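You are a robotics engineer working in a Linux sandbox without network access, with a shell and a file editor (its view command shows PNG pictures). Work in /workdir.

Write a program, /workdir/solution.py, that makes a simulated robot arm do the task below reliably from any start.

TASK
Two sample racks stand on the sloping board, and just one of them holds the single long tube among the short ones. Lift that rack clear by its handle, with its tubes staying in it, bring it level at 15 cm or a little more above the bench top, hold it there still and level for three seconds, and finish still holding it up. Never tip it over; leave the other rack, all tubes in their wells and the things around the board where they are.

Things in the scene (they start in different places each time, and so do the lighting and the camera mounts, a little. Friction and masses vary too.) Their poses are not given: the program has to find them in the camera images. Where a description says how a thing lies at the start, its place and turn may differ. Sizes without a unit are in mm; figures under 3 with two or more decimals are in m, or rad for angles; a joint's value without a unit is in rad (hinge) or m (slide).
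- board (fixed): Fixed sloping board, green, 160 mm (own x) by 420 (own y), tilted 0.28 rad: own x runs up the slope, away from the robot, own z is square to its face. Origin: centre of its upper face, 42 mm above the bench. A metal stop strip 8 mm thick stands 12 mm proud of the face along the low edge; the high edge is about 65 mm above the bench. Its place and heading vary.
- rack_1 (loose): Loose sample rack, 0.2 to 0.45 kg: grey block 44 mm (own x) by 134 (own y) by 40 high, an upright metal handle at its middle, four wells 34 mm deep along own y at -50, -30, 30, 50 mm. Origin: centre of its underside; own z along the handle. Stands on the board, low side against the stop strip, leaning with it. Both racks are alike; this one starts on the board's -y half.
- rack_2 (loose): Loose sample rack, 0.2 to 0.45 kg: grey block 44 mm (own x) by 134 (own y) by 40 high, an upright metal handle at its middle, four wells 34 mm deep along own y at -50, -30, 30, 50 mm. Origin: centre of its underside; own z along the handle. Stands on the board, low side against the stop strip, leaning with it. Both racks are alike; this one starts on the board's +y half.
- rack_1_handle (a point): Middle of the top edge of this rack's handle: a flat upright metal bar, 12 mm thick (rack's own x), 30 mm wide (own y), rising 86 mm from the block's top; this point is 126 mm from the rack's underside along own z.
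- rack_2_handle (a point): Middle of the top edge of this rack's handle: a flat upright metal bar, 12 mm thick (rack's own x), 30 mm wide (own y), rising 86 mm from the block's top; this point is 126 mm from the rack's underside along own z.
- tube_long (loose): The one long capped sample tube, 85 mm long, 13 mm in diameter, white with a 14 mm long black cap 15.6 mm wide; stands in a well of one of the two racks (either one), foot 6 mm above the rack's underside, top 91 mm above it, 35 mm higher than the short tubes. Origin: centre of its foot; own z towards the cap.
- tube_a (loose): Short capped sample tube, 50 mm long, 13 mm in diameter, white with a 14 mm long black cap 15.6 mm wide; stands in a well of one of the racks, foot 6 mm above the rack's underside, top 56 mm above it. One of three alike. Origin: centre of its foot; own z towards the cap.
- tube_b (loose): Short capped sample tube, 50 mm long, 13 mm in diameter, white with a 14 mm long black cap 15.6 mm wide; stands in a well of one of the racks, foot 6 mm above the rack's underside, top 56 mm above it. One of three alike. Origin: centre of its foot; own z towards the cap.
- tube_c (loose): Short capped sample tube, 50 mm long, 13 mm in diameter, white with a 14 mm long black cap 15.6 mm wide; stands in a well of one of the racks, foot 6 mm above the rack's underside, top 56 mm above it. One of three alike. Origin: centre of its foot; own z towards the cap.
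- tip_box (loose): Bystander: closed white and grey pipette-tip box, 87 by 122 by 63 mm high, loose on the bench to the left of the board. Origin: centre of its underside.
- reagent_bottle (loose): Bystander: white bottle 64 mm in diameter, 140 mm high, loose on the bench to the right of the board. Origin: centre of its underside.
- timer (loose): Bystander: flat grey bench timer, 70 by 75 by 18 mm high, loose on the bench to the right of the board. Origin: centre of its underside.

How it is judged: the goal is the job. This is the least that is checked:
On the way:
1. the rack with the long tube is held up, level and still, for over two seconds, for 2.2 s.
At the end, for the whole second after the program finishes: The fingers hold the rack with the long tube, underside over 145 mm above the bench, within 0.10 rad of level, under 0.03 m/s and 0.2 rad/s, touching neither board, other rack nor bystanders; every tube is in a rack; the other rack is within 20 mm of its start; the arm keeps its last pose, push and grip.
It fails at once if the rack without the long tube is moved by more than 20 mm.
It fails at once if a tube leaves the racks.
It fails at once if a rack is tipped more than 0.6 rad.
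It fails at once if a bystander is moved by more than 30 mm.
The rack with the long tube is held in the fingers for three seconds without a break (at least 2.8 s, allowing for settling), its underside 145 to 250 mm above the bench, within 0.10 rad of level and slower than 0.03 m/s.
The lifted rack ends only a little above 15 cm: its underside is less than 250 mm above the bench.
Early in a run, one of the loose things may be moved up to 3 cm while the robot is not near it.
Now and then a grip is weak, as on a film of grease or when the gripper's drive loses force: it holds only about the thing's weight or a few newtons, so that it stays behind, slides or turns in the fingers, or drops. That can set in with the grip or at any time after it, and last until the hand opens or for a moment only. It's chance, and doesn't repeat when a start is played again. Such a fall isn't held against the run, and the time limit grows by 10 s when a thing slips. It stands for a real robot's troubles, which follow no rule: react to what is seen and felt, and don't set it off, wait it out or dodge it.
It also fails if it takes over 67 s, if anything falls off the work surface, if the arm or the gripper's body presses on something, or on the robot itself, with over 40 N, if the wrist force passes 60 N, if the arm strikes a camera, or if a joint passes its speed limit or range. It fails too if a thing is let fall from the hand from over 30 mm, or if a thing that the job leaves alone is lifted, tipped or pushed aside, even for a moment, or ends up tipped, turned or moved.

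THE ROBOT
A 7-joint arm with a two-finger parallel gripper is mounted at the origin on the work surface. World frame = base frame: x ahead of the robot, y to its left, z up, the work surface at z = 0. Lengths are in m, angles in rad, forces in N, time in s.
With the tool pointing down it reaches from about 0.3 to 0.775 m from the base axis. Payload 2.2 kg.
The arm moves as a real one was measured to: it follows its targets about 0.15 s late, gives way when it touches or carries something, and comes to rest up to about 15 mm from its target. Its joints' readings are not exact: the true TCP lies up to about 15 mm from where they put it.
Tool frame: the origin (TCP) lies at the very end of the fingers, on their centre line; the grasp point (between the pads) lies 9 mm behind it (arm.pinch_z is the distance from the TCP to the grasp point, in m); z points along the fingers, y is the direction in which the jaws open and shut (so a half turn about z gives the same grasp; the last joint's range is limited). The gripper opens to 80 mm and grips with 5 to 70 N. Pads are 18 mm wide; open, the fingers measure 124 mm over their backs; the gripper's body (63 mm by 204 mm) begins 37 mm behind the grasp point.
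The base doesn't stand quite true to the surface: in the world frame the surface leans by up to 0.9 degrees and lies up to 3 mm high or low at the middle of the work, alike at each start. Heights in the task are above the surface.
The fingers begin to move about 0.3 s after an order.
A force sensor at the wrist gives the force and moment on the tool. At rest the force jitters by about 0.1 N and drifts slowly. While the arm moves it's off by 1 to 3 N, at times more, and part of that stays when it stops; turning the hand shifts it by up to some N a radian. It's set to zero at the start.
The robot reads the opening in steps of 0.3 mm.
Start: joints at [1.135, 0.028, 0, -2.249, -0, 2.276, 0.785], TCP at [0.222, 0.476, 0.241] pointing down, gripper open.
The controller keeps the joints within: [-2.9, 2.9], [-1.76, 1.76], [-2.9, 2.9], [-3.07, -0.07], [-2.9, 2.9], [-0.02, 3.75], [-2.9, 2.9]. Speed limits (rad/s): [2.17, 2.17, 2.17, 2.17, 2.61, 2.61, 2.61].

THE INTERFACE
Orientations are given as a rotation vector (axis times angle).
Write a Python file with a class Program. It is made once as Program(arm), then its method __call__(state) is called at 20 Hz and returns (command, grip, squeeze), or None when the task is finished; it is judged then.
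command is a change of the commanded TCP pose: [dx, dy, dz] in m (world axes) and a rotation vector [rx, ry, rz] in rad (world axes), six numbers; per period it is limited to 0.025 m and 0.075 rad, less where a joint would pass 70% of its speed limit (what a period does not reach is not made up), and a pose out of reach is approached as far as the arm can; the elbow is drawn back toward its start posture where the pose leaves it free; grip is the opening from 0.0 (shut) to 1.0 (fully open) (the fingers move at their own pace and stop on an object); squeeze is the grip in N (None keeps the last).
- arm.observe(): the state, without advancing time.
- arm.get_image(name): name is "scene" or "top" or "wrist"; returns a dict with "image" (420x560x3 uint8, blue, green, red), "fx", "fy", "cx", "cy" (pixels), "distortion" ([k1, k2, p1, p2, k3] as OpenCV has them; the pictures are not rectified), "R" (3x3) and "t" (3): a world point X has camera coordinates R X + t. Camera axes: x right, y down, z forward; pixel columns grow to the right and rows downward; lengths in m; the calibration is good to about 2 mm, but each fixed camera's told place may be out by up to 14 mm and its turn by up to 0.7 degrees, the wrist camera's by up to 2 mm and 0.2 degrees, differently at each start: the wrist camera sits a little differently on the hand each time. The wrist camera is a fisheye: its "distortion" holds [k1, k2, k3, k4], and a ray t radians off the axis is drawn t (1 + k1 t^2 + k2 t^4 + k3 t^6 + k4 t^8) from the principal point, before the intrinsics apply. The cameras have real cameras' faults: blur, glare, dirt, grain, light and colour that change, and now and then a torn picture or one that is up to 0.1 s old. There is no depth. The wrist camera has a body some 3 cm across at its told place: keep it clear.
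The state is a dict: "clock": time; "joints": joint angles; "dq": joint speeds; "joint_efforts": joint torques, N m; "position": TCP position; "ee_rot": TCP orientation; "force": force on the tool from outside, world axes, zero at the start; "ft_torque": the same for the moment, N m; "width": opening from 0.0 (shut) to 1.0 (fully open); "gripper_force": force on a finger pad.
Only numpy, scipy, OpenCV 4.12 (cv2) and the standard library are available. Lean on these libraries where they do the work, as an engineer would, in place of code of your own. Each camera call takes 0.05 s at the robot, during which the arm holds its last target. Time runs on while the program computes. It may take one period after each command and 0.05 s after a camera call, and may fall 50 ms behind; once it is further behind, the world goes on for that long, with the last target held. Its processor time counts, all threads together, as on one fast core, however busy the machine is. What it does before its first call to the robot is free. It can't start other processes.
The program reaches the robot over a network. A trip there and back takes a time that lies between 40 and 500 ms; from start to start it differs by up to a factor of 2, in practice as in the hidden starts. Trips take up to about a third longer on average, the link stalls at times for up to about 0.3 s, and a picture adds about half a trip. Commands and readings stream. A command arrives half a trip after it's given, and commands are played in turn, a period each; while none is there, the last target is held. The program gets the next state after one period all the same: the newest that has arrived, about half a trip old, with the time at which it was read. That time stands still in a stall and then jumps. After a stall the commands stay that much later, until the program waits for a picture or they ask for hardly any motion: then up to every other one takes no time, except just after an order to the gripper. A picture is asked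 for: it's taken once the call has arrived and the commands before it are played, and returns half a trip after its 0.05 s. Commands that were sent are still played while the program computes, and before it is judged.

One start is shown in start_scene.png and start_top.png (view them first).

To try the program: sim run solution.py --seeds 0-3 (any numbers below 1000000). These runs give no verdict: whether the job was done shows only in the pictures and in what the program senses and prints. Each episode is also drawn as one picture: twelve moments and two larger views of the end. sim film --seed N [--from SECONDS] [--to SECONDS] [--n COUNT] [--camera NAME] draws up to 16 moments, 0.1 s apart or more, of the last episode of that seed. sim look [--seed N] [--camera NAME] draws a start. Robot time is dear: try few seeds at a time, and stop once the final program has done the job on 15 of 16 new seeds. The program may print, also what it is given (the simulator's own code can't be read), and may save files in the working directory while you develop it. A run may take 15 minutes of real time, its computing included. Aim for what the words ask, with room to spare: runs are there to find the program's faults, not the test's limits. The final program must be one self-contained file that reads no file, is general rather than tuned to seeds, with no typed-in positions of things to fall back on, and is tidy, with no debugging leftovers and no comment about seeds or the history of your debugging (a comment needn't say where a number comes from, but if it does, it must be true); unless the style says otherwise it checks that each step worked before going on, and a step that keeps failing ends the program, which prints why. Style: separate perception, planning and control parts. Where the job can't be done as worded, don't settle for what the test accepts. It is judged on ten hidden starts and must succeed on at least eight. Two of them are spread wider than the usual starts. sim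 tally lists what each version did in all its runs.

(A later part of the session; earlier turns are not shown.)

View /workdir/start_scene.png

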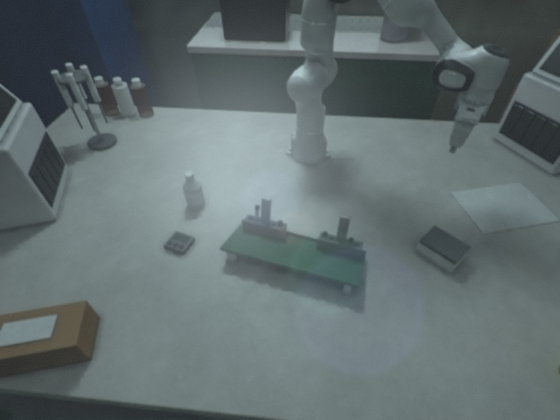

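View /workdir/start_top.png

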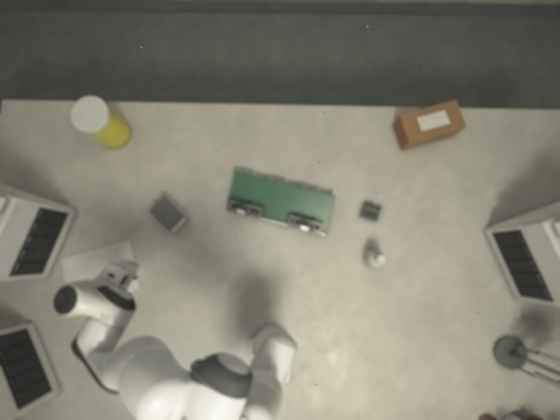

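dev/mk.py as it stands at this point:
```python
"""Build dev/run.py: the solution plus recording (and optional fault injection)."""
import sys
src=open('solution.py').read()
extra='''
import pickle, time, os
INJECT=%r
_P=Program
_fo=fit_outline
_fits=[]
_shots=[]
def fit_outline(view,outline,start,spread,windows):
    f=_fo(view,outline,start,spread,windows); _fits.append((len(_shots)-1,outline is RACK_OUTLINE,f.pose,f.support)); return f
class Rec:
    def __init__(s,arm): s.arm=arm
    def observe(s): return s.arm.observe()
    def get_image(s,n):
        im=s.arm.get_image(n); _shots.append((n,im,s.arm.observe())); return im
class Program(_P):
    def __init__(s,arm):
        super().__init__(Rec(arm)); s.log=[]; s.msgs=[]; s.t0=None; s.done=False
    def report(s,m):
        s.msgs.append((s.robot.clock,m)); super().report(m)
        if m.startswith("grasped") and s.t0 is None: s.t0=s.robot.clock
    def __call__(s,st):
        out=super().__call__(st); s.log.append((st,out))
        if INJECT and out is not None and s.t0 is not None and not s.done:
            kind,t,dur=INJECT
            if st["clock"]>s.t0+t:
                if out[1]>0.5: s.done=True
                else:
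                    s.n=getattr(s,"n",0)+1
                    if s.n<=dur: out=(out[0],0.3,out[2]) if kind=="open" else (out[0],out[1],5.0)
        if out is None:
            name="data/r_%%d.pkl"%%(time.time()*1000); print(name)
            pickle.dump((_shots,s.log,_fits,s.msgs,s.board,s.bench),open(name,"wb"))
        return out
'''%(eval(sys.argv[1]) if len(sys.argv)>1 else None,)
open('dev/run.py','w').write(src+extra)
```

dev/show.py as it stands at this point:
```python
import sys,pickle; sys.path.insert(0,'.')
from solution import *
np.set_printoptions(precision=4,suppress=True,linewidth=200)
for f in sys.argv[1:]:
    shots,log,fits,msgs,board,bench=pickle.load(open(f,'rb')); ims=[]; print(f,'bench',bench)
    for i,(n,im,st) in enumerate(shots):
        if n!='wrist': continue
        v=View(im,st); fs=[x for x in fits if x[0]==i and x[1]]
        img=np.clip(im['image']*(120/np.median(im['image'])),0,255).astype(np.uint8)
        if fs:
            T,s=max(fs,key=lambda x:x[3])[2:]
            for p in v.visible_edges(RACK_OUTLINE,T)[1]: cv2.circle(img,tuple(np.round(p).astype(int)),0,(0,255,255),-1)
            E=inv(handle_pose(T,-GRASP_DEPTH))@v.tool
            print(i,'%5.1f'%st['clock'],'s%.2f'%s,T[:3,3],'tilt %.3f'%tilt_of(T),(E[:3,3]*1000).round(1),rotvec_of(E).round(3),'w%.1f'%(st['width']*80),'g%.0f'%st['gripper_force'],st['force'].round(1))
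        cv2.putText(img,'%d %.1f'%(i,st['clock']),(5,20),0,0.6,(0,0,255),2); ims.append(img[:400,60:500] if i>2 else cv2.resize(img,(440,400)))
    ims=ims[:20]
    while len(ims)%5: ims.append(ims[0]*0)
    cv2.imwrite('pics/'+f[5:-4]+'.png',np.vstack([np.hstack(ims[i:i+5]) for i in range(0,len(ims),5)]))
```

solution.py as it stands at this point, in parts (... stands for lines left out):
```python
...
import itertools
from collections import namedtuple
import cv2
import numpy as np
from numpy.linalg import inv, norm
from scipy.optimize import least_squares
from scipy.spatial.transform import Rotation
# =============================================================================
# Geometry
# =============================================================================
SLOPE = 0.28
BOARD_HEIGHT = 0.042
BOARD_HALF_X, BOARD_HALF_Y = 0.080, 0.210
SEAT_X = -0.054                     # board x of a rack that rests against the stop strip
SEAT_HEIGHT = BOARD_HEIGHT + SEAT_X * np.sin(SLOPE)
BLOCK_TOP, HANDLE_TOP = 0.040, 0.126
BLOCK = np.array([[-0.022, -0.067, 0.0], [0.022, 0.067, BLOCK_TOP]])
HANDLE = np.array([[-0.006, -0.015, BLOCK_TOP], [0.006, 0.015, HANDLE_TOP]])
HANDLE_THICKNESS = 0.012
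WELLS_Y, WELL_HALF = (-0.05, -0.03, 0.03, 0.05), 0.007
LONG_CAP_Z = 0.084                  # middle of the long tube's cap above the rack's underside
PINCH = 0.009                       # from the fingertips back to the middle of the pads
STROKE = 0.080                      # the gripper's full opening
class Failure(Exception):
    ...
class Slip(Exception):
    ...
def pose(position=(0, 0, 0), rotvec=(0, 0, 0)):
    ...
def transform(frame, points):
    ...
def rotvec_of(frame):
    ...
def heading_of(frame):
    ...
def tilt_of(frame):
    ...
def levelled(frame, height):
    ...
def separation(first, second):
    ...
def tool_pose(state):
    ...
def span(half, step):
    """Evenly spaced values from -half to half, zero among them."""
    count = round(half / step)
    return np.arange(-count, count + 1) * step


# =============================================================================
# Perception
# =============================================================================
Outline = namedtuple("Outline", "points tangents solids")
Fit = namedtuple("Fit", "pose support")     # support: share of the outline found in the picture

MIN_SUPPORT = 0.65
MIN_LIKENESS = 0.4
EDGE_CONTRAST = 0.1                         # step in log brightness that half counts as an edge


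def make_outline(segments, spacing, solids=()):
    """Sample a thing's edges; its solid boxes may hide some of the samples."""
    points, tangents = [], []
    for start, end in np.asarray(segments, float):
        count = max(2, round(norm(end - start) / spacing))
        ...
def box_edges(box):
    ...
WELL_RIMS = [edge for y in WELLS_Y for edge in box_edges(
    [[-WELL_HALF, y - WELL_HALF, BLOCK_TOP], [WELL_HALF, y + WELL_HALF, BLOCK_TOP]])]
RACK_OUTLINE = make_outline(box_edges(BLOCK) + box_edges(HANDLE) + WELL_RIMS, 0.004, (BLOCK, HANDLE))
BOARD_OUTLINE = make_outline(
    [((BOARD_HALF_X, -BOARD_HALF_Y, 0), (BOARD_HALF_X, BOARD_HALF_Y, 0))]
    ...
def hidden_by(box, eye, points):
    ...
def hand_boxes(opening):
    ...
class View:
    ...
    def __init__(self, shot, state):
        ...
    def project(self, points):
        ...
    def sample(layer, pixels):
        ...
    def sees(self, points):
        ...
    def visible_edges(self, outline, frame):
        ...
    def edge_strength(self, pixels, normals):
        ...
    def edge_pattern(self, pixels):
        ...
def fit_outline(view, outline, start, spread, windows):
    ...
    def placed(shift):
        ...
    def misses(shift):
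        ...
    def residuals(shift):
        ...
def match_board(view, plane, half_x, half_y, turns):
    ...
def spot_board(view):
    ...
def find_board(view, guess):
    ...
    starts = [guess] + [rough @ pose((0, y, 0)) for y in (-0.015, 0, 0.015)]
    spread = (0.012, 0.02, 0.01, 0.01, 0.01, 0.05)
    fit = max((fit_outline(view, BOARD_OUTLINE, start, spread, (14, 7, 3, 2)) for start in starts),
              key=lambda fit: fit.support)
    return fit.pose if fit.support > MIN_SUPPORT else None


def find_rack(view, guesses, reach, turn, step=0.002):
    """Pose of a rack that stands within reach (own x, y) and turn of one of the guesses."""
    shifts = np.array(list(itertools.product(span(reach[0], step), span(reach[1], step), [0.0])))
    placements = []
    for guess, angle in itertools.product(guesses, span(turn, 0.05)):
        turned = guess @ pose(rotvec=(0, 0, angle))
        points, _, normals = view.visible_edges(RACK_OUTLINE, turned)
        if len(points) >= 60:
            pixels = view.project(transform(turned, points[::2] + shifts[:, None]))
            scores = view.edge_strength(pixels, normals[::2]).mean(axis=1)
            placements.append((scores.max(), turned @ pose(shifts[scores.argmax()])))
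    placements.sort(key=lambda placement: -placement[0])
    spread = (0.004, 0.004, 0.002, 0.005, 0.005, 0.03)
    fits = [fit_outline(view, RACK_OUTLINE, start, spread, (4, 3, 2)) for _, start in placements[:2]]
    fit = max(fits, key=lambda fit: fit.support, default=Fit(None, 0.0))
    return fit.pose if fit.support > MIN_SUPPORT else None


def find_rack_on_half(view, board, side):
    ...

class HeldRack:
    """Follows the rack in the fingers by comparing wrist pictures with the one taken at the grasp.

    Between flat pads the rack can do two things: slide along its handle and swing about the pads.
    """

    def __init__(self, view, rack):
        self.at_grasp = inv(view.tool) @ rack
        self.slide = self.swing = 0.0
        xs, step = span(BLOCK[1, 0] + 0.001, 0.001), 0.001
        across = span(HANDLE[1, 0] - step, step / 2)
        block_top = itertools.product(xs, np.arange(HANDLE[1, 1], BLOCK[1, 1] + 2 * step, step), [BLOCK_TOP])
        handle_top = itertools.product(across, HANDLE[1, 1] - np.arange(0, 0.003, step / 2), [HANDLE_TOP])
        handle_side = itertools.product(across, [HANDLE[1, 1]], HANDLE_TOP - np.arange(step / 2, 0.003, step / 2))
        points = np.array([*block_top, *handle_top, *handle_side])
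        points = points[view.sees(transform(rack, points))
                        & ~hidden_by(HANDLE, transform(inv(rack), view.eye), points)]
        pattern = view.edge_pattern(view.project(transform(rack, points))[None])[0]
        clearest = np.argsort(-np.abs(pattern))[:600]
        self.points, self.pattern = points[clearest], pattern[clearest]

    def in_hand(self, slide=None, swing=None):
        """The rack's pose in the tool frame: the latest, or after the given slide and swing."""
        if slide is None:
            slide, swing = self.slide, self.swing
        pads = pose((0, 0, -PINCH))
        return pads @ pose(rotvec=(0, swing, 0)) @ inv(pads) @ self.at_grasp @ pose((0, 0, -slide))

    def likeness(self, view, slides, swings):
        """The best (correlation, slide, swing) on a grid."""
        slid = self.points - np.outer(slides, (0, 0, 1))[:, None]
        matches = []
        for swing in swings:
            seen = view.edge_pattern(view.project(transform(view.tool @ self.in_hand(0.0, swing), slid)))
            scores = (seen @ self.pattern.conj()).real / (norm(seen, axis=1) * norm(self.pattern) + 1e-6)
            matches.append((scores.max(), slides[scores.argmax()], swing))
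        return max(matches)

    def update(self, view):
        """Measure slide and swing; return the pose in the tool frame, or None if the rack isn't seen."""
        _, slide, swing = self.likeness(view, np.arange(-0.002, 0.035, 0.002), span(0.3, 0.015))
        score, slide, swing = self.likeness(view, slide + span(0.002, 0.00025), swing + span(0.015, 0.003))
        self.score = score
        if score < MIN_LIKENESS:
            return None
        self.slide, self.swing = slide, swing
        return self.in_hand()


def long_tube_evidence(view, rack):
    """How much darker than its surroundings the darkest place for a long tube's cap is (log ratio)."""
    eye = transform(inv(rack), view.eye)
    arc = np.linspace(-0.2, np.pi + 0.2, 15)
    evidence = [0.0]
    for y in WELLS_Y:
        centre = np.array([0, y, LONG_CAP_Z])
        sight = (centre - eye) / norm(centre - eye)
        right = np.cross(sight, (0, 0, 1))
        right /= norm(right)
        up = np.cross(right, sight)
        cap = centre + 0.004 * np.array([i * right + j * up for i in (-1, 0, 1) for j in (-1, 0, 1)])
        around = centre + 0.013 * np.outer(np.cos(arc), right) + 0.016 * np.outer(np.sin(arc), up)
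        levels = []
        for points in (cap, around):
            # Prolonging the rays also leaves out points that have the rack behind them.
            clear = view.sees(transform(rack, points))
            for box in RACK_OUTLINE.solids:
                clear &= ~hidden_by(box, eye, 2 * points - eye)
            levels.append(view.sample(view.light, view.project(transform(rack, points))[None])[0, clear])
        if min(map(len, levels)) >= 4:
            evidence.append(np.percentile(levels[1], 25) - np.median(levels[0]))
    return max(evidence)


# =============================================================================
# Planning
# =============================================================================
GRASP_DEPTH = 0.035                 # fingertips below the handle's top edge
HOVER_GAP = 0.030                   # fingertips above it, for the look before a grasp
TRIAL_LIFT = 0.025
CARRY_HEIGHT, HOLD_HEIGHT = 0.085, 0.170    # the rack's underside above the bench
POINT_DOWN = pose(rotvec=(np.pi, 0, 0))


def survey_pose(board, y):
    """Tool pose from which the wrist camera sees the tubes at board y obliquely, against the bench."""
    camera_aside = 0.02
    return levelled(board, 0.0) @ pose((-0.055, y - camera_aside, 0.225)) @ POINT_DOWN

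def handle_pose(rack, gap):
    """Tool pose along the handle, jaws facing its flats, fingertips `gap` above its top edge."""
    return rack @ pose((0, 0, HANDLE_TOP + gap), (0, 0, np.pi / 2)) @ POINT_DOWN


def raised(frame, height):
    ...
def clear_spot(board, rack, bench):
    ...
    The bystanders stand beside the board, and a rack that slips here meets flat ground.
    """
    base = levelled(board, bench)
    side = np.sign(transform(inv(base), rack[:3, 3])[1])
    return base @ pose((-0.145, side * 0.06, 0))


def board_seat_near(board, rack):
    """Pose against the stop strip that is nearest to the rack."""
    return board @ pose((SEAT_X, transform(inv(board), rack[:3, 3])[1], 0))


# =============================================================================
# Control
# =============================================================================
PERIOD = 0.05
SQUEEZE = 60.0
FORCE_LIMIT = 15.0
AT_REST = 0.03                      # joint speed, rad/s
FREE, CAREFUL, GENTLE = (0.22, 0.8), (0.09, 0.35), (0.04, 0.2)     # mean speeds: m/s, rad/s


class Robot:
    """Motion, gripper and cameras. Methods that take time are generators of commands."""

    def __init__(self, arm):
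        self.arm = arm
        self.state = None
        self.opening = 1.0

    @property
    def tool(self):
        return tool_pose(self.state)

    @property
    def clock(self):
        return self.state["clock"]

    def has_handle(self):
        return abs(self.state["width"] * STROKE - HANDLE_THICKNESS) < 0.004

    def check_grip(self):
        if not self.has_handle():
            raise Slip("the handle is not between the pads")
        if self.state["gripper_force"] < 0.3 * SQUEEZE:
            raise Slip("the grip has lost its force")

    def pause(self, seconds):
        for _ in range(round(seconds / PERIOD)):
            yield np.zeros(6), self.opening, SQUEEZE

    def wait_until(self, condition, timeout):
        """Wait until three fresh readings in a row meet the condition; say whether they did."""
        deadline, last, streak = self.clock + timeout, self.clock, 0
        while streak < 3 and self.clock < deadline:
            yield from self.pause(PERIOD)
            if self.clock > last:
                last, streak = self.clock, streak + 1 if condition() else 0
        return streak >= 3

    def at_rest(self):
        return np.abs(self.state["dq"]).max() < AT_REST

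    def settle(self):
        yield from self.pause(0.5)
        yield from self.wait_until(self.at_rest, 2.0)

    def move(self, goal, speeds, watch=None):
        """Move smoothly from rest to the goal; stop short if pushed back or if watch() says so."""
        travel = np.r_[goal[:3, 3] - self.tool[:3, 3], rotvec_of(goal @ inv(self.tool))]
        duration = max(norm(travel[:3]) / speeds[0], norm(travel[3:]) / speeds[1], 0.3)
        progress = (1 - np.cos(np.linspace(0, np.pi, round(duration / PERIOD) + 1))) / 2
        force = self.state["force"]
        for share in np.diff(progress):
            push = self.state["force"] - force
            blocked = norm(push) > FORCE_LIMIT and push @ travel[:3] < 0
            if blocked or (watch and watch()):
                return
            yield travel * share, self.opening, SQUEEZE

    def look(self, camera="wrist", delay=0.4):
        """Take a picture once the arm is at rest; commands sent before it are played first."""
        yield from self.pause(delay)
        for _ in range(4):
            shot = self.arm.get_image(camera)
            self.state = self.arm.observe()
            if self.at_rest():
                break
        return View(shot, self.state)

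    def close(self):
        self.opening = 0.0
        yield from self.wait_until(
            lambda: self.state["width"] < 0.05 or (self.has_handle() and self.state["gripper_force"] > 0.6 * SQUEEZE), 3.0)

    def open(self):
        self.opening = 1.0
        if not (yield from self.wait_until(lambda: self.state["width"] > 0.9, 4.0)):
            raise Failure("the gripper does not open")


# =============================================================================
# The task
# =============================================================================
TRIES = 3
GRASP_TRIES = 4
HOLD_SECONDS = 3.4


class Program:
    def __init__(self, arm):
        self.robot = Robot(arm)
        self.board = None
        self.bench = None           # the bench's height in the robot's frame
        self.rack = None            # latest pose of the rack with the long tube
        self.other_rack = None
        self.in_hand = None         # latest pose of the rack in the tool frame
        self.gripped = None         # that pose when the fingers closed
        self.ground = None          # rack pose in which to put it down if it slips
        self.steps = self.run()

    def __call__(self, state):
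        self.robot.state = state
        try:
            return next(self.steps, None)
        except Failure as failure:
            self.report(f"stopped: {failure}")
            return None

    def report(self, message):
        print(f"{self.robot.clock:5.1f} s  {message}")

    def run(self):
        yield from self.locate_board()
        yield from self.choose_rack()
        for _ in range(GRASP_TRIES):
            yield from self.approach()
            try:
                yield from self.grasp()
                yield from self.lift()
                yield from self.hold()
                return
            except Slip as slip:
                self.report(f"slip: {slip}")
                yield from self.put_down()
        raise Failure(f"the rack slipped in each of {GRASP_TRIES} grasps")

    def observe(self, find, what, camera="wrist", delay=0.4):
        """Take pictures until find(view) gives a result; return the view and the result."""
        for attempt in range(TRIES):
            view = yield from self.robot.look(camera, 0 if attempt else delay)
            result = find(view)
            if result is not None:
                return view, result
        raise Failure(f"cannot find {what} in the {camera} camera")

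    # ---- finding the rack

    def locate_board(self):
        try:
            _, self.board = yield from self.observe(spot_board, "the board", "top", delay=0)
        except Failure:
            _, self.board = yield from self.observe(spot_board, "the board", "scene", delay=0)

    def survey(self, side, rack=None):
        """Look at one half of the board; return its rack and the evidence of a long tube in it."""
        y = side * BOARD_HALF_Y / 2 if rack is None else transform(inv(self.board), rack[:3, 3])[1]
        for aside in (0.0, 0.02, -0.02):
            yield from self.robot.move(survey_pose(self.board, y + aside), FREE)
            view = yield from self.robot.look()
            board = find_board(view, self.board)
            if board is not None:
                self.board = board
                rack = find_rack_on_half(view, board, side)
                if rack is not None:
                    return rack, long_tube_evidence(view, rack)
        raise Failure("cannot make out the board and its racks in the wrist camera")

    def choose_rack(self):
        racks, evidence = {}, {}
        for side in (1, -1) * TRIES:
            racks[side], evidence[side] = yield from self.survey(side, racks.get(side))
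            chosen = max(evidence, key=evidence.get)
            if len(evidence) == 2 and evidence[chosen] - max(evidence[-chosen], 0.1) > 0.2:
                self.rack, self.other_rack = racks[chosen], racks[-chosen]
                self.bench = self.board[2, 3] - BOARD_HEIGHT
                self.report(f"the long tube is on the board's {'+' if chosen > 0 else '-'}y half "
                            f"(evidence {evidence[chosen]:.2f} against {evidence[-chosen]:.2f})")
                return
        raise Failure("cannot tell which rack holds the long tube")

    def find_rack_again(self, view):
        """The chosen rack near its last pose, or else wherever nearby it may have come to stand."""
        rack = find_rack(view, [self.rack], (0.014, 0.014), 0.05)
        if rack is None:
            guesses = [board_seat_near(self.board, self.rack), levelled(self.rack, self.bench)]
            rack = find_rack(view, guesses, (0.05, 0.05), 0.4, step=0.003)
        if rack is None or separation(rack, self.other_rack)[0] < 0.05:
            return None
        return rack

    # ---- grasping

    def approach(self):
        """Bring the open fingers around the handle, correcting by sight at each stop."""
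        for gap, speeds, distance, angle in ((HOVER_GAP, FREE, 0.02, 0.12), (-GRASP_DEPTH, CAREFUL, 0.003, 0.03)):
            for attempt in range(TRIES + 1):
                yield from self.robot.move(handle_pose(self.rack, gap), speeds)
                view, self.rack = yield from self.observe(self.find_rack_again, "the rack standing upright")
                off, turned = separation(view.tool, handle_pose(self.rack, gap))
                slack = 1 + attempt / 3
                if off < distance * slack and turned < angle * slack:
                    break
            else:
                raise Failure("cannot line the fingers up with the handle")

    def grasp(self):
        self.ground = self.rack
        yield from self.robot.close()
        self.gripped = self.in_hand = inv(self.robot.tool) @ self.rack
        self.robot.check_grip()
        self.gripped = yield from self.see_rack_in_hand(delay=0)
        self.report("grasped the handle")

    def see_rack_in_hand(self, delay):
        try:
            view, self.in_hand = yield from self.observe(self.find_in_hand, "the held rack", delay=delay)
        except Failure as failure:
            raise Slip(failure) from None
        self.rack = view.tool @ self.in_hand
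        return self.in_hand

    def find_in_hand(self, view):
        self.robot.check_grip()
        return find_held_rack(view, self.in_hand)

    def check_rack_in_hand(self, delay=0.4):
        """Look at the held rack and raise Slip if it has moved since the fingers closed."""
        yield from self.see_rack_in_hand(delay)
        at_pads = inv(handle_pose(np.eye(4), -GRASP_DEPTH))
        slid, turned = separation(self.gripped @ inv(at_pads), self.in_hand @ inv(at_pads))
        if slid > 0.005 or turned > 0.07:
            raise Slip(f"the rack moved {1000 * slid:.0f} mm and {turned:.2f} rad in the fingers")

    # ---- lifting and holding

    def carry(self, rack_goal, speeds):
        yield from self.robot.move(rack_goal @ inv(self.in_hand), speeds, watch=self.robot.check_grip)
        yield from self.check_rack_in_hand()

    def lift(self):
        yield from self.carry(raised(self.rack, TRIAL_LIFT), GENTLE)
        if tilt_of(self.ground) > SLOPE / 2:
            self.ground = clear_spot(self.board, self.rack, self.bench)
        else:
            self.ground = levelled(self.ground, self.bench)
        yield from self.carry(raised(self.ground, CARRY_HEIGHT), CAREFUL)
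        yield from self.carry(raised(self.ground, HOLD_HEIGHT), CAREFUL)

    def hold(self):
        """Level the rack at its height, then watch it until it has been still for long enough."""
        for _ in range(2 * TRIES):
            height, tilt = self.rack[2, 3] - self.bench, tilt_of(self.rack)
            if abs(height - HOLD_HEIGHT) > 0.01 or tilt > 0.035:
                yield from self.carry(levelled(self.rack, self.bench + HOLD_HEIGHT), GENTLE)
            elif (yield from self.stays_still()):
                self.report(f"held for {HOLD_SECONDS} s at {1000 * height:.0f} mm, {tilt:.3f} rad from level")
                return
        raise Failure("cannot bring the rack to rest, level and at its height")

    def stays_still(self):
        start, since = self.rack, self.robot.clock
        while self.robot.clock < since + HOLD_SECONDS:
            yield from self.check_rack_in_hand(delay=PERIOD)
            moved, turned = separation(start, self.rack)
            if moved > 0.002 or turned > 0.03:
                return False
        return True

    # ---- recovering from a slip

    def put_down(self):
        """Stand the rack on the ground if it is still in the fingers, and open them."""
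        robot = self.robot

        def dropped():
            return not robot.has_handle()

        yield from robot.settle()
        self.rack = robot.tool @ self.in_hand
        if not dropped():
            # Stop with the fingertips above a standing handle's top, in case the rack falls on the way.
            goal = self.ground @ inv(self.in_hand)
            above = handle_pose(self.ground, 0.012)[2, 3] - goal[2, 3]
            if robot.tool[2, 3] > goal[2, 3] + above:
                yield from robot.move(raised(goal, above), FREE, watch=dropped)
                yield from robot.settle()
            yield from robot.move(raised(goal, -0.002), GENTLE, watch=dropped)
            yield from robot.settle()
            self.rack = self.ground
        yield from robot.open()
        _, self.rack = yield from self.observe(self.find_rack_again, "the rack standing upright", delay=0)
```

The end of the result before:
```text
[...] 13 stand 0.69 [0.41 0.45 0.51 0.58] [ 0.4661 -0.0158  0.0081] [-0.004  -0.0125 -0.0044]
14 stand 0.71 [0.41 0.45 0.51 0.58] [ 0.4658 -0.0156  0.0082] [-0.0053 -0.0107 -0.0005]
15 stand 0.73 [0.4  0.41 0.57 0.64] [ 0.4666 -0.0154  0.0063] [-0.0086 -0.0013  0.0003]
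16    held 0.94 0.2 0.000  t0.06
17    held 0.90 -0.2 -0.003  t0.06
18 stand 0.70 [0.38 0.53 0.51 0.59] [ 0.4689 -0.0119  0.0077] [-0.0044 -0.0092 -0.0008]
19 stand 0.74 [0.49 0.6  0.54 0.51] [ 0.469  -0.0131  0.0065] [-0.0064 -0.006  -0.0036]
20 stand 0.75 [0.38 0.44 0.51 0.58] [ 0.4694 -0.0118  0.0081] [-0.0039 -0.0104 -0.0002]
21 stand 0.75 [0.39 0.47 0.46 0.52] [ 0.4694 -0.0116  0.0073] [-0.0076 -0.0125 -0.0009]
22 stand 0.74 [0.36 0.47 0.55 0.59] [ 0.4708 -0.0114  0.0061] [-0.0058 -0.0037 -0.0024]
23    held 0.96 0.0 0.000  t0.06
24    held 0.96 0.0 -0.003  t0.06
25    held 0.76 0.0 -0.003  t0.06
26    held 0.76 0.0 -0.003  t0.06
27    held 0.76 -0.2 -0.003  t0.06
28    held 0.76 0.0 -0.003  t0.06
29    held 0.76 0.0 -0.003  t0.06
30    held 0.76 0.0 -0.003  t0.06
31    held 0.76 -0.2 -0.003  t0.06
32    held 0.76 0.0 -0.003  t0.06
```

```bash
cd /workdir; python3 - <<'E'
s=open('solution.py').read()
def sub(a,b):
    global s
    assert s.count(a)==1,(s.count(a),a); s=s.replace(a,b)
def between(a,b,new):
    global s
    i=s.index(a); j=s.index(b,i) if b else len(s); s=s[:i]+new+s[j:]

sub("SEAT_HEIGHT = BOARD_HEIGHT + SEAT_X * np.sin(SLOPE)\n","STRIP_TOP = 0.031                   # the stop strip's height above the bench\n")
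sub("def find_rack(view, guesses, reach, turn, step=0.002):","def find_rack(view, guesses, reach, turn, step=0.002, min_support=MIN_SUPPORT):")
sub("    fit = max(fits, key=lambda fit: fit.support, default=Fit(None, 0.0))\n    return fit.pose if fit.support > MIN_SUPPORT else None","    fit = max(fits, key=lambda fit: fit.support, default=Fit(None, 0.0))\n    return fit.pose if fit.support > min_support else None")
sub("MIN_SUPPORT = 0.65\nMIN_LIKENESS = 0.4\n","MIN_SUPPORT = 0.65\nMIN_SUPPORT_CLOSE_UP = 0.55                 # close up, tubes and blur hide more of the outline\nMIN_LIKENESS = 0.45\n")
between("    def __init__(self, view, rack):","    def likeness",'''    def __init__(self, view, rack):
        """view is the picture after closing, and rack the pose in which the rack stood before."""
        # Closing centres the handle and turns it flat against the pads.
        handle_top = transform(inv(view.tool) @ rack, (0, 0, HANDLE_TOP)) * (1, 0, 1)
        square = inv(pose((0, 0, HANDLE_TOP)) @ JAWS_ON_FLATS)
        swing = rotvec_of(inv(view.tool) @ rack @ inv(square))[1]
        clamped = view.tool @ pose(handle_top, (0, swing, 0)) @ square
        rack = fit_outline(view, RACK_OUTLINE, clamped, (0.002, 0.002, 0.0005, 0.002, 0.002, 0.005), (4, 3, 2)).pose
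        self.at_grasp = self.in_hand = inv(view.tool) @ rack
        self.slide = self.swing = 0.0

        # Remember the clearest edges on the block's near half and on the handle's near top corner.
        step = 0.001
        block_top = itertools.product(span(BLOCK[1, 0] + step, step),
                                      np.arange(HANDLE[1, 1], BLOCK[1, 1] + 2 * step, step), [BLOCK_TOP])
        across, back = span(HANDLE[1, 0] - step, step / 2), np.arange(step / 2, 3 * step, step / 2)
        corner = [*itertools.product(across, HANDLE[1, 1] - back, [HANDLE_TOP]),
                  *itertools.product(across, [HANDLE[1, 1]], HANDLE_TOP - back)]
        points = np.array([*block_top, *corner])
        points = points[view.sees(transform(rack, points))
                        & ~hidden_by(HANDLE, transform(inv(rack), view.eye), points)]
        pattern = view.edge_pattern(view.project(transform(rack, points))[None])[0]
        clearest = np.argsort(-np.abs(pattern))[:600]
        self.points, self.pattern = points[clearest], pattern[clearest]

    def after(self, slide, swing):
        """The rack's pose in the tool frame after the given slide and swing."""
        pads = pose((0, 0, -PINCH))
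        return pads @ pose(rotvec=(0, swing, 0)) @ inv(pads) @ self.at_grasp @ pose((0, 0, -slide))

''')
sub("self.in_hand(0.0, swing)","self.after(0.0, swing)")
sub("def likeness(self","def best_match(self")
between("    def update(self, view):","def long_tube_evidence",'''    def update(self, view):
        """Measure slide and swing; return the rack's pose, or None if it isn't recognised."""
        _, slide, swing = self.best_match(view, np.arange(-0.002, 0.035, 0.002), span(0.3, 0.015))
        likeness, slide, swing = self.best_match(view, slide + span(0.002, 0.00025), swing + span(0.014, 0.002))
        if likeness < MIN_LIKENESS:
            return None
        self.slide, self.swing, self.in_hand = slide, swing, self.after(slide, swing)
        return view.tool @ self.in_hand


''')
sub("POINT_DOWN = pose(rotvec=(np.pi, 0, 0))\n","")
sub('''    return np.arange(-count, count + 1) * step
''','''    return np.arange(-count, count + 1) * step


POINT_DOWN = pose(rotvec=(np.pi, 0, 0))
JAWS_ON_FLATS = pose(rotvec=(0, 0, np.pi / 2)) @ POINT_DOWN     # the tool's turn in the rack's frame
''')
sub("pose((0, 0, HANDLE_TOP + gap), (0, 0, np.pi / 2)) @ POINT_DOWN","pose((0, 0, HANDLE_TOP + gap)) @ JAWS_ON_FLATS")
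sub("HOVER_GAP = 0.030                   # fingertips above it, for the look before a grasp\n","HOVER_GAP = 0.030                   # fingertips above it, for the look before a grasp\nSEARCH_GAP = 0.070                  # and for the search after a slip\n")
between("def board_seat_near","# ====",'''def landing_places(start, ground, bench):
    """Where a rack that slipped between start and ground may stand: at either, or on the stop strip."""
    if tilt_of(start) < SLOPE / 2 or tilt_of(ground) > SLOPE / 2:
        return [ground]
    return [ground, start, levelled(start, bench + STRIP_TOP) @ pose((-0.015, 0, 0))]


''')
between("PERIOD = 0.05",None,'''PERIOD = 0.05
SQUEEZE = 60.0
PUSH_LIMIT, TOUCH_LIMIT = 15.0, 7.0     # force against the motion that ends a move, or a put-down
AT_REST = 0.03                          # joint speed, rad/s
FREE, CAREFUL, GENTLE = (0.22, 0.8), (0.09, 0.35), (0.04, 0.2)      # mean speeds: m/s, rad/s


class Robot:
    """Motion, gripper and cameras. Methods that take time are generators of commands."""

    def __init__(self, arm):
        self.arm = arm
        self.state = arm.observe()
        self.bound_for = tool_pose(self.state)      # where the commands sent so far will take the tool
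        self.opening = 1.0

    @property
    def clock(self):
        return self.state["clock"]

    def lost_handle(self):
        return abs(self.state["width"] * STROKE - HANDLE_THICKNESS) > 0.004

    def grip_failed(self):
        return self.lost_handle() or self.state["gripper_force"] < 0.5 * SQUEEZE

    def check_grip(self):
        if self.lost_handle():
            raise Slip("the handle is not between the pads")
        if self.grip_failed():
            raise Slip("the grip has lost its force")

    def pause(self, seconds):
        for _ in range(round(seconds / PERIOD)):
            yield np.zeros(6), self.opening, SQUEEZE

    def wait_until(self, condition, timeout):
        """Wait until three fresh readings in a row meet the condition; say whether they did."""
        deadline, last, streak = self.clock + timeout, self.clock, 0
        while streak < 3 and self.clock < deadline:
            yield from self.pause(PERIOD)
            if self.clock > last:
                last, streak = self.clock, streak + 1 if condition() else 0
        return streak >= 3

    def move(self, goal, speeds, stop_if=None, force_limit=PUSH_LIMIT):
        """Move smoothly to the goal; stop short if pushed back or if stop_if() is true."""
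        travel = np.r_[goal[:3, 3] - self.bound_for[:3, 3], rotvec_of(goal @ inv(self.bound_for))]
        duration = max(norm(travel[:3]) / speeds[0], norm(travel[3:]) / speeds[1], 0.3)
        progress = (1 - np.cos(np.linspace(0, np.pi, round(duration / PERIOD) + 1))) / 2
        force = self.state["force"]
        for share in np.diff(progress):
            push = self.state["force"] - force
            if (norm(push) > force_limit and push @ travel[:3] < 0) or (stop_if and stop_if()):
                return
            step = travel * share
            self.bound_for = pose(self.bound_for[:3, 3] + step[:3], step[3:]) @ pose(rotvec=rotvec_of(self.bound_for))
            yield step, self.opening, SQUEEZE

    def look(self, camera="wrist", delay=0.5):
        """Take a picture once the arm is at rest; the next move starts from the pose read then."""
        yield from self.pause(delay)
        for _ in range(4):
            shot = self.arm.get_image(camera)
            self.state = self.arm.observe()
            if np.abs(self.state["dq"]).max() < AT_REST:
                break
        self.bound_for = tool_pose(self.state)
        return View(shot, self.state)

    def close(self):
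        self.opening = 0.0
        yield from self.wait_until(lambda: self.state["width"] < 0.05 or not self.grip_failed(), 3.0)

    def open(self):
        self.opening = 1.0
        if not (yield from self.wait_until(lambda: self.state["width"] > 0.9, 4.0)):
            raise Failure("the gripper does not open")


# =============================================================================
# The task
# =============================================================================
TRIES = 3
GRASP_TRIES = 4
HOLD_SECONDS = 3.4
MAX_SLIDE, MAX_SWING = 0.003, 0.04      # more than this in the fingers is a slip


class Program:
    def __init__(self, arm):
        self.robot = Robot(arm)
        self.board = None
        self.bench = None           # the bench's height in the robot's frame
        self.rack = None            # latest pose of the rack with the long tube
        self.other_rack = None
        self.held = None            # follows the rack in the fingers
        self.start = None           # rack pose from which it was last picked up
        self.ground = None          # rack pose in which to put it down if it slips
        self.steps = self.run()

    def __call__(self, state):
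        self.robot.state = state
        try:
            return next(self.steps, None)
        except Failure as failure:
            self.report(f"stopped: {failure}")
            return None

    def report(self, message):
        print(f"{self.robot.clock:5.1f} s  {message}")

    def run(self):
        yield from self.locate_board()
        yield from self.choose_rack()
        for _ in range(GRASP_TRIES):
            yield from self.approach()
            try:
                yield from self.grasp()
                yield from self.lift()
                yield from self.hold()
                return
            except Slip as slip:
                self.report(f"slip: {slip}")
                yield from self.put_down()
                yield from self.find_rack_again()
        raise Failure(f"the rack slipped in each of {GRASP_TRIES} grasps")

    # ---- finding the rack

    def locate_board(self):
        for camera in ("top", "scene") * TRIES:
            self.board = spot_board((yield from self.robot.look(camera, delay=0)))
            if self.board is not None:
                return
        raise Failure("cannot find the board in the fixed cameras")

    def survey(self, side, rack=None):
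        """Look at one half of the board; return its rack and the evidence of a long tube in it."""
        y = side * BOARD_HALF_Y / 2 if rack is None else transform(inv(self.board), rack[:3, 3])[1]
        for aside in (0.0, 0.02, -0.02):
            yield from self.robot.move(survey_pose(self.board, y + aside), FREE)
            view = yield from self.robot.look()
            board = find_board(view, self.board)
            if board is not None:
                self.board = board
                rack = find_rack_on_half(view, board, side)
                if rack is not None:
                    return rack, long_tube_evidence(view, rack)
        raise Failure("cannot make out the board and its racks in the wrist camera")

    def choose_rack(self):
        racks, evidence = {}, {}
        for side in (1, -1) * TRIES:
            racks[side], evidence[side] = yield from self.survey(side, racks.get(side))
            chosen = max(evidence, key=evidence.get)
            if len(evidence) == 2 and evidence[chosen] > evidence[-chosen] + 0.4:
                self.rack, self.other_rack = racks[chosen], racks[-chosen]
                self.bench = self.board[2, 3] - BOARD_HEIGHT
                self.report(f"the long tube is on the board's {'+' if chosen > 0 else '-'}y half "
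                            f"(evidence {evidence[chosen]:.2f} against {evidence[-chosen]:.2f})")
                return
        raise Failure("cannot tell which rack holds the long tube")

    def see_standing_rack(self, guesses, **search):
        """Update the chosen rack's pose from a wrist picture; say whether it was found."""
        for delay in (0.5, 0.0):
            rack = find_rack((yield from self.robot.look(delay=delay)), guesses, **search)
            if rack is not None and separation(rack, self.other_rack)[0] > 0.05:
                self.rack = rack
                return True
        return False

    # ---- grasping

    def line_up(self, gap, speeds, distance, angle, **search):
        """Bring the fingertips to a gap above the handle, correcting by sight; say whether it worked."""
        for attempt in range(TRIES + 1):
            yield from self.robot.move(handle_pose(self.rack, gap), speeds)
            if not (yield from self.see_standing_rack([self.rack], **search)):
                return False
            off, turned = separation(self.robot.bound_for, handle_pose(self.rack, gap))
            slack = 1 + attempt / TRIES
            if off < distance * slack and turned < angle * slack:
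                return True
        return False

    def approach(self):
        """Hover over the handle, then lower the open fingers around it."""
        for attempt in range(TRIES):
            hovering = yield from self.line_up(HOVER_GAP + 0.015 * attempt, FREE, 0.02, 0.12,
                                               reach=(0.034, 0.04), turn=0.15)
            if hovering and (yield from self.line_up(-GRASP_DEPTH, CAREFUL, 0.003, 0.03, reach=(0.01, 0.01),
                                                     turn=0.05, min_support=MIN_SUPPORT_CLOSE_UP)):
                return
        raise Failure("cannot line the fingers up with the handle")

    def grasp(self):
        self.start = self.ground = self.rack
        yield from self.robot.close()
        self.held = HeldRack((yield from self.robot.look(delay=0)), self.rack)
        self.robot.check_grip()
        self.report("grasped the handle")

    # ---- lifting and holding

    def check_held_rack(self, delay):
        """Update the held rack's pose from a wrist picture; raise Slip if it has moved in the fingers."""
        for attempt in range(TRIES):
            self.robot.check_grip()
            view = yield from self.robot.look(delay=0 if attempt else delay)
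            self.robot.check_grip()
            rack = self.held.update(view)
            if rack is not None:
                break
        else:
            raise Slip("the rack no longer looks as it did in the fingers")
        self.rack = rack
        if abs(self.held.slide) > MAX_SLIDE or abs(self.held.swing) > MAX_SWING:
            raise Slip(f"the rack slid {1000 * self.held.slide:.0f} mm and swung {self.held.swing:.2f} rad")

    def carry(self, goal, speeds, stop_if):
        """Take the rack to the goal pose and check that it got there, still firmly held."""
        for _ in range(TRIES):
            yield from self.robot.move(goal @ inv(self.held.in_hand), speeds, stop_if)
            yield from self.check_held_rack(delay=0.5)
            off, turned = separation(self.rack, goal)
            if off < 0.018 and turned < 0.1:
                return
        raise Failure("the rack does not get to where it is sent")

    def lift(self):
        robot = self.robot
        yield from self.carry(raised(self.start, TRIAL_LIFT), GENTLE, robot.grip_failed)
        on_bench = self.start[2, 3] < self.bench + STRIP_TOP / 2
        self.ground = levelled(self.start, self.bench) if on_bench else clear_spot(self.board, self.rack, self.bench)
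        # Over the stop strip there is nowhere to put the rack down, so only a drop ends this move.
        yield from self.carry(raised(self.ground, CARRY_HEIGHT), CAREFUL, robot.lost_handle)
        yield from self.carry(raised(self.ground, HOLD_HEIGHT), CAREFUL, robot.grip_failed)

    def hold(self):
        """Level the rack at its height, then watch it until it has been still for long enough."""
        for _ in range(2 * TRIES):
            height, tilt = self.rack[2, 3] - self.bench, tilt_of(self.rack)
            if abs(height - HOLD_HEIGHT) > 0.01 or tilt > 0.035:
                yield from self.carry(levelled(self.rack, self.bench + HOLD_HEIGHT), GENTLE, self.robot.grip_failed)
            elif (yield from self.stays_still()):
                self.report(f"held for {HOLD_SECONDS} s at {1000 * height:.0f} mm, {tilt:.3f} rad from level")
                return
        raise Failure("cannot bring the rack to rest, level and at its height")

    def stays_still(self):
        first, since = self.rack, self.robot.clock
        while self.robot.clock < since + HOLD_SECONDS:
            yield from self.check_held_rack(delay=PERIOD)
            moved, turned = separation(first, self.rack)
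            if moved > 0.0012 or turned > 0.015:
                return False
        return True

    # ---- recovering from a slip

    def put_down(self):
        """Stand the rack on the ground if it is still in the fingers, and open them."""
        robot = self.robot
        # The quick part ends above a standing handle's top, in case the rack falls on the way.
        above = handle_pose(self.ground, 0.012)
        if not robot.lost_handle() and robot.bound_for[2, 3] > above[2, 3]:
            goal = self.ground @ inv(self.held.in_hand)
            yield from robot.move(raised(goal, above[2, 3] - goal[2, 3]), FREE, robot.lost_handle)
            self.held.update((yield from robot.look()))
        for _ in range(TRIES):
            if robot.lost_handle():
                break
            goal = raised(self.ground, -0.002) @ inv(self.held.in_hand)
            yield from robot.move(goal, GENTLE, robot.lost_handle, TOUCH_LIMIT)
            view = yield from robot.look()
            self.held.update(view)
            if (view.tool @ self.held.in_hand)[2, 3] < self.ground[2, 3] + 0.006:
                break
        else:
            raise Failure("cannot put the slipping rack down")
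        yield from robot.open()

    def find_rack_again(self):
        places = landing_places(self.start, self.ground, self.bench)
        for aside in (0.0, 0.03):
            yield from self.robot.move(handle_pose(self.ground, SEARCH_GAP) @ pose((0, aside, 0)), FREE)
            if (yield from self.see_standing_rack(places, reach=(0.045, 0.045), turn=0.35, step=0.003)):
                return
        raise Failure("the rack is not standing upright anywhere near where it slipped")
''')
sub('''    if tilt_of(start) < SLOPE / 2 or tilt_of(ground) > SLOPE / 2:
        return [ground]
''','''    if separation(start, ground)[0] < 0.02:
        return [ground]
''')
open('solution.py','w').write(s)
s=open('dev/mk.py').read()
sub('''class Rec:''','''_held=[]
_bm=HeldRack.best_match
def bm(s,v,a,b):
    r=_bm(s,v,a,b); _held.append((len(_shots)-1,r,v.tool@s.after(r[1],r[2]))); return r
HeldRack.best_match=bm
class Rec:''')
sub("s.board,s.bench)","s.board,s.bench,_held)")
open('dev/mk.py','w').write(s)
s=open('dev/show.py').read()
sub("board,bench=pickle","board,bench,held=pickle")
sub("        if fs:\n            T,s=max(fs,key=lambda x:x[3])[2:]\n","        hs=[x for x in held if x[0]==i]\n        if fs or hs:\n            T,s=max(fs,key=lambda x:x[3])[2:] if fs else (hs[-1][2],hs[-1][1][0])\n")
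sub("st['force'].round(1))","st['force'].round(1),'slide %.1f swing %.3f'%(hs[-1][1][1]*1000,hs[-1][1][2]) if hs else '')")
sub("(5,20)","(70,20)")
open('dev/show.py','w').write(s)
E
mkdir -p data/old; mv data/r_* data/old; python3 dev/mk.py; sim run dev/run.py --seeds 19,21,26,28 || sim run dev/run.py --seeds 19-22;  python3 dev/show.py data/r_*
```

```text
seed 19: ran (28.11 s, 1.46 s of it while the program computed)
  peaks (forces smoothed over 0.04 s; joint_speed as a share of its limit): {'wrist_N': 5.92, 'joint_speed': 0.42}
  printed:
      7.2 s  the long tube is on the board's +y half (evidence 1.51 against 0.14)
     16.6 s  grasped the handle
     26.5 s  held for 3.4 s at 171 mm, 0.004 rad from level
    data/r_1799219445253.pkl
seed 21: ran (26.94 s, 1.52 s of it while the program computed)
  peaks (forces smoothed over 0.04 s; joint_speed as a share of its limit): {'wrist_N': 3.68, 'joint_speed': 0.27}
  printed:
      7.2 s  the long tube is on the board's +y half (evidence 2.09 against 0.00)
     15.8 s  grasped the handle
     25.4 s  held for 3.4 s at 171 mm, 0.004 rad from level
    data/r_1799219444167.pkl
seed 26: ran (27.07 s, 1.49 s of it while the program computed)
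  peaks (forces smoothed over 0.04 s; joint_speed as a share of its limit): {'wrist_N': 9.51, 'joint_speed': 0.58}
  printed:
      7.0 s  the long tube is on the board's -y half (evidence 0.85 against 0.06)
     16.4 s  grasped the handle
     25.6 s  held for 3.4 s at 169 mm, 0.007 rad from level
    data/r_1799219446500.pkl
seed 28: ran (24.53 s, 1.67 s of it while the program computed)
  peaks (forces smoothed over 0.04 s; joint_speed as a share of its limit): {'wrist_N': 5.34, 'joint_speed': 0.39}
  printed:
      5.6 s  the long tube is on the board's -y half (evidence 0.75 against 0.00)
     14.0 s  grasped the handle
     23.0 s  held for 3.4 s at 171 mm, 0.001 rad from level
    data/r_1799219440578.pkl
seed 19 drawn, picture: /workdir/pics/film_14_19.png
seed 21 drawn, picture: /workdir/pics/film_14_21.png
seed 26 drawn, picture: /workdir/pics/film_14_26.png
seed 28 drawn, picture: /workdir/pics/film_14_28.png
4 run
data/r_1799219440578.pkl bench 0.0030833212454803444
2   3.0 s0.91 [0.463  0.302  0.0345] tilt 0.290 [ -9.4  38.1 -95.8] [ 0.231 -0.221  1.488] w80.1 g0 [-0.1 -0.1  0.1] 
4   5.6 s0.88 [0.465  0.0707 0.0328] tilt 0.291 [ -4.6  53.  -93.4] [ 0.257 -0.234  1.605] w80.1 g0 [-0.1 -0.   0.4] 
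6   9.2 s0.67 [0.4654 0.0754 0.0333] tilt 0.298 [ -4.3   1.  -62. ] [ 0.038  0.008 -0.013] w80.1 g0 [-0.1 -0.1  0.1] 
7  11.0 s0.76 [0.4656 0.0752 0.0325] tilt 0.300 [-0.9 -3.5 -3.3] [-0.005  0.005 -0.029] w80.1 g0 [-0.1  0.   0.2] 
8  12.3 s0.67 [0.4648 0.0756 0.0335] tilt 0.301 [-0.7  0.4 -1.8] [-0.006 -0.     0.015] w80.1 g0 [-0.1  0.2  0.1] 
9  14.0 s0.71 [0.4655 0.0752 0.0337] tilt 0.309 [-0.3  0.4 -1.7] [ 0.002 -0.    -0.001] w11.4 g60 [-1.9  0.2  2.1] 
10  15.5 s0.95 [0.4712 0.0796 0.0508] tilt 0.311 [-0.3  0.4 -1.7] [ 0.002 -0.    -0.001] w11.4 g60 [ 0.2  0.1 -4.2] slide 0.0 swing 0.000
11  17.5 s0.85 [0.3723 0.1229 0.088 ] tilt 0.017 [-0.4  0.4 -1.7] [ 0.002 -0.004 -0.001] w11.4 g60 [ 0.2 -0.1 -4.4] slide 0.0 swing 0.004
12  19.5 s0.62 [0.3734 0.1268 0.1744] tilt 0.001 [-0.4  0.4 -0.9] [ 0.002 -0.006 -0.001] w11.4 g60 [ 0.1 -0.1 -4.3] slide -0.8 swing 0.006
13  19.9 s0.62 [0.3734 0.1268 0.1744] tilt 0.001 [-0.4  0.4 -0.9] [ 0.002 -0.006 -0.001] w11.4 g60 [-0.  -0.1 -4.3] slide -0.8 swing 0.006
14  20.5 s0.61 [0.3734 0.1272 0.1744] tilt 0.004 [-0.4  0.4 -0.9] [ 0.002 -0.01  -0.001] w11.4 g60 [-0.  -0.  -4.3] slide -0.8 swing 0.010
15  21.0 s0.62 [0.3733 0.1266 0.1746] tilt 0.002 [-0.4  0.4 -0.7] [ 0.002 -0.004 -0.001] w11.4 g60 [-0.  -0.1 -4.2] slide -1.0 swing 0.004
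16  21.5 s0.63 [0.3733 0.127  0.1746] tilt 0.002 [-0.4  0.4 -0.7] [ 0.002 -0.008 -0.001] w11.4 g60 [ 0.  -0.1 -4.3] slide -1.0 swing 0.008
17  21.9 s0.62 [0.3733 0.1269 0.1744] tilt 0.001 [-0.4  0.4 -0.9] [ 0.002 -0.006 -0.001] w11.4 g60 [ 0.1 -0.1 -4.3] slide -0.8 swing 0.006
18  22.5 s0.62 [0.3733 0.1269 0.1744] tilt 0.001 [-0.4  0.4 -0.9] [ 0.002 -0.006 -0.001] w11.4 g60 [ 0.1 -0.1 -4.2] slide -0.8 swing 0.006
19  23.0 s0.62 [0.3733 0.1269 0.1746] tilt 0.001 [-0.4  0.4 -0.7] [ 0.002 -0.006 -0.001] w11.4 g60 [-0.1 -0.1 -4.3] slide -1.0 swing 0.006
data/r_1799219444167.pkl bench 0.006907611160686625
2   4.3 s0.90 [0.6423 0.1756 0.0378] tilt 0.288 [-21.4  60.1 -83.8] [ 0.23  -0.194  1.531] w80.1 g0 [ 0.  -0.1  0. ] 
4   7.2 s0.95 [ 0.5671 -0.0315  0.0354] tilt 0.290 [-38.9  50.5 -92. ] [ 0.244 -0.273  1.577] w80.1 g0 [-0.  -0.1 -0. ] 
5  10.6 s0.73 [0.6456 0.178  0.0395] tilt 0.308 [ -7.1  -4.6 -67.6] [0.037 0.011 0.002] w80.1 g0 [ 0.2 -0.1 -0.1] 
6  12.5 s0.71 [0.6454 0.1798 0.0397] tilt 0.314 [-0.7  2.8  2.2] [ 0.009  0.005 -0.03 ] w80.1 g0 [ 0.2  0.1 -0. ] 
7  13.9 s0.71 [0.6452 0.1805 0.0406] tilt 0.315 [0.7 2.6 1.7] [-0.004 -0.007 -0.002] w80.1 g0 [ 0.2 -0.  -0.1] 
8  15.8 s0.75 [0.6472 0.1795 0.0424] tilt 0.320 [1.  0.1 2.5] [-0.001 -0.011  0.002] w11.4 g59 [ 0.1  0.3 -1.6] 
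9  17.4 s0.96 [0.6529 0.1842 0.0611] tilt 0.335 [1.  0.1 2.5] [-0.001 -0.009  0.002] w11.4 g59 [ 0.1 -0.  -2.7] slide 0.0 swing -0.002
10  19.8 s0.69 [0.5323 0.1333 0.0926] tilt 0.016 [1.  0.1 3.2] [-0.001 -0.013  0.002] w11.4 g59 [ 0.4 -0.1 -2.6] slide -0.8 swing 0.002
11  21.9 s0.72 [0.5274 0.1353 0.1783] tilt 0.004 [1.  0.1 3.5] [-0.001 -0.011  0.002] w11.4 g59 [-0.  -0.1 -2.9] slide -1.0 swing 0.000
12  22.4 s0.73 [0.5274 0.1353 0.1783] tilt 0.004 [1.  0.1 3.5] [-0.001 -0.011  0.002] w11.4 g59 [ 0.1 -0.  -2.9] slide -1.0 swing 0.000
13  23.1 s0.72 [0.5274 0.1353 0.1783] tilt 0.004 [1.  0.1 3.5] [-0.001 -0.011  0.002] w11.4 g59 [-0.  -0.1 -2.7] slide -1.0 swing 0.000
14  23.6 s0.72 [0.5274 0.1353 0.1783] tilt 0.004 [1.  0.1 3.5] [-0.001 -0.011  0.002] w11.4 g59 [-0.  -0.  -2.8] slide -1.0 swing 0.000
15  24.2 s0.73 [0.5274 0.1353 0.1783] tilt 0.004 [1.  0.1 3.5] [-0.001 -0.011  0.002] w11.4 g59 [-0.  -0.1 -2.8] slide -1.0 swing 0.000
16  24.8 s0.72 [0.5274 0.1353 0.1783] tilt 0.004 [1.  0.1 3.5] [-0.001 -0.011  0.002] w11.4 g59 [-0.  -0.1 -2.9] slide -1.0 swing 0.000
17  25.4 s0.72 [0.5274 0.1353 0.1783] tilt 0.004 [1.  0.1 3.5] [-0.001 -0.011  0.002] w11.4 g59 [-0.1  0.  -2.8] slide -1.0 swing 0.000
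data/r_1799219445253.pkl bench 0.006831740435885511
2   4.7 s0.89 [0.6032 0.1985 0.0384] tilt 0.290 [  1.8  39.6 -89.3] [ 0.236 -0.194  1.494] w80.1 g0 [ 0.  0. -0.] 
3   7.2 s0.97 [0.4764 0.0433 0.0344] tilt 0.291 [-24.4  47.6 -96.7] [ 0.221 -0.283  1.591] w80.1 g0 [ 0.1 -0.1 -0.2] 
4  10.7 s0.79 [0.6051 0.1992 0.0407] tilt 0.303 [ -4.7  -1.7 -63.3] [ 0.043 -0.004 -0.006] w80.1 g0 [-0.1  0.  -0.3] 
5  12.9 s0.72 [0.6048 0.2005 0.0402] tilt 0.309 [1.5 2.7 0.9] [ 0.009 -0.004 -0.029] w80.1 g0 [-0.1  0.1 -0.2] 
6  14.3 s0.78 [0.6049 0.2007 0.0403] tilt 0.311 [ 2.5  2.5 -0.3] [-0.004 -0.011 -0.001] w80.1 g0 [-0.1  0.2 -0.2] 
7  16.6 s0.72 [0.606  0.1994 0.0406] tilt 0.322 [ 2.6  0.7 -0.4] [-0.    -0.01  -0.006] w11.4 g59 [-0.5  1.2 -1.3] 
8  18.4 s0.96 [0.6121 0.2039 0.0585] tilt 0.323 [ 2.6  0.7 -0.4] [-0.    -0.01  -0.006] w11.4 g59 [ 0.   0.  -4.5] slide 0.0 swing 0.000
9  20.6 s0.86 [0.5103 0.224  0.092 ] tilt 0.016 [2.5 0.7 0.4] [-0.    -0.012 -0.006] w11.4 g59 [ 0.   0.1 -4.4] slide -0.8 swing 0.002
10  22.8 s0.89 [0.5058 0.2247 0.1777] tilt 0.004 [2.5 0.7 0.1] [-0.    -0.012 -0.006] w11.4 g59 [ 0.1  0.1 -4.3] slide -0.5 swing 0.002
11  23.6 s0.89 [0.5058 0.2247 0.1777] tilt 0.004 [2.5 0.7 0.1] [-0.    -0.012 -0.006] w11.4 g59 [ 0.   0.  -4.4] slide -0.5 swing 0.002
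12  24.3 s0.88 [0.5058 0.2247 0.1777] tilt 0.004 [2.5 0.7 0.1] [-0.    -0.012 -0.006] w11.4 g59 [ 0.1 -0.  -4.4] slide -0.5 swing 0.002
13  25.0 s0.89 [0.5058 0.2247 0.1779] tilt 0.004 [2.5 0.7 0.4] [-0.    -0.012 -0.006] w11.4 g59 [ 0.   0.1 -4.3] slide -0.8 swing 0.002
14  25.8 s0.88 [0.5058 0.2247 0.1779] tilt 0.004 [2.5 0.7 0.4] [-0.    -0.012 -0.006] w11.4 g59 [ 0.1 -0.1 -4.2] slide -0.8 swing 0.002
15  26.5 s0.89 [0.5058 0.2248 0.1774] tilt 0.004 [ 2.5  0.7 -0.1] [-0.    -0.012 -0.006] w11.4 g59 [ 0.2  0.1 -4.2] slide -0.2 swing 0.002
data/r_1799219446500.pkl bench 0.005048651514382413
2   4.4 s0.91 [ 0.5113 -0.0369  0.0349] tilt 0.288 [-23.2  38.2 -96. ] [ 0.218 -0.228  1.522] w80.1 g0 [-0.1  0.1 -0.2] 
4   7.0 s0.94 [ 0.4249 -0.2407  0.0334] tilt 0.291 [-16.6  51.  -93.4] [ 0.227 -0.236  1.588] w80.1 g0 [ 0.  -0.  -0.1] 
6  10.7 s0.83 [ 0.4289 -0.2403  0.0353] tilt 0.296 [ -1.2  -0.3 -60.3] [ 0.047 -0.005  0.012] w80.1 g0 [ 0.   0.1 -0.1] 
8  13.0 s0.76 [ 0.4308 -0.2386  0.0353] tilt 0.299 [ 0.  -4.7 -1.8] [-0.002  0.011 -0.015] w80.1 g0 [ 0.  -0.   0.1] 
10  14.6 s0.70 [ 0.4304 -0.2384  0.0359] tilt 0.297 [-0.7  0.4 -2.2] [-0.007 -0.    -0.002] w80.1 g0 [ 0.1  0.1 -0.1] 
11  16.4 s0.67 [ 0.4312 -0.2388  0.0367] tilt 0.300 [-1.   0.3 -1.3] [-0.003  0.001  0.006] w11.4 g60 [-5.5  3.1  6.8] 
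12  18.0 s0.89 [ 0.4365 -0.2419  0.054 ] tilt 0.315 [-1.   0.3 -1.3] [-0.002 -0.005  0.006] w11.4 g60 [ 0.1 -0.  -4.1] slide 0.0 swing 0.006
13  20.1 s0.52 [ 0.359  -0.1625  0.0926] tilt 0.008 [-0.8  0.3 -0.3] [-0.003  0.018  0.006] w11.4 g60 [-0.   0.  -3.9] slide -1.0 swing -0.017
14  22.0 s0.56 [ 0.3573 -0.1607  0.1741] tilt 0.007 [-0.8  0.3 -0.5] [-0.003  0.016  0.006] w11.4 g60 [ 0.1 -0.1 -4.1] slide -0.8 swing -0.015
15  22.5 s0.56 [ 0.3573 -0.1607  0.1739] tilt 0.007 [-0.8  0.3 -0.8] [-0.003  0.016  0.006] w11.4 g60 [ 0.2 -0.  -4. ] slide -0.5 swing -0.015
16  23.0 s0.56 [ 0.3574 -0.1605  0.1741] tilt 0.006 [-0.8  0.3 -0.5] [-0.003  0.014  0.006] w11.4 g60 [ 0.2 -0.  -4. ] slide -0.8 swing -0.013
17  23.6 s0.56 [ 0.3574 -0.1605  0.1744] tilt 0.006 [-0.8  0.3 -0.3] [-0.003  0.014  0.006] w11.4 g60 [ 0.1 -0.1 -4.1] slide -1.0 swing -0.013
18  24.1 s0.56 [ 0.3574 -0.1605  0.1739] tilt 0.006 [-0.8  0.3 -0.8] [-0.003  0.014  0.006] w11.4 g60 [ 0.2 -0.1 -4.1] slide -0.5 swing -0.013
19  24.6 s0.56 [ 0.3574 -0.1606  0.1741] tilt 0.006 [-0.8  0.3 -0.5] [-0.003  0.014  0.006] w11.4 g60 [ 0.2 -0.1 -4. ] slide -0.8 swing -0.013
20  25.1 s0.56 [ 0.3574 -0.1606  0.1739] tilt 0.006 [-0.8  0.3 -0.8] [-0.003  0.014  0.006] w11.4 g60 [ 0.2 -0.2 -4. ] slide -0.5 swing -0.013
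21  25.6 s0.56 [ 0.3574 -0.1606  0.1744] tilt 0.006 [-0.8  0.3 -0.3] [-0.003  0.014  0.006] w11.4 g60 [ 0.1 -0.1 -3.9] slide -1.0 swing -0.013
```

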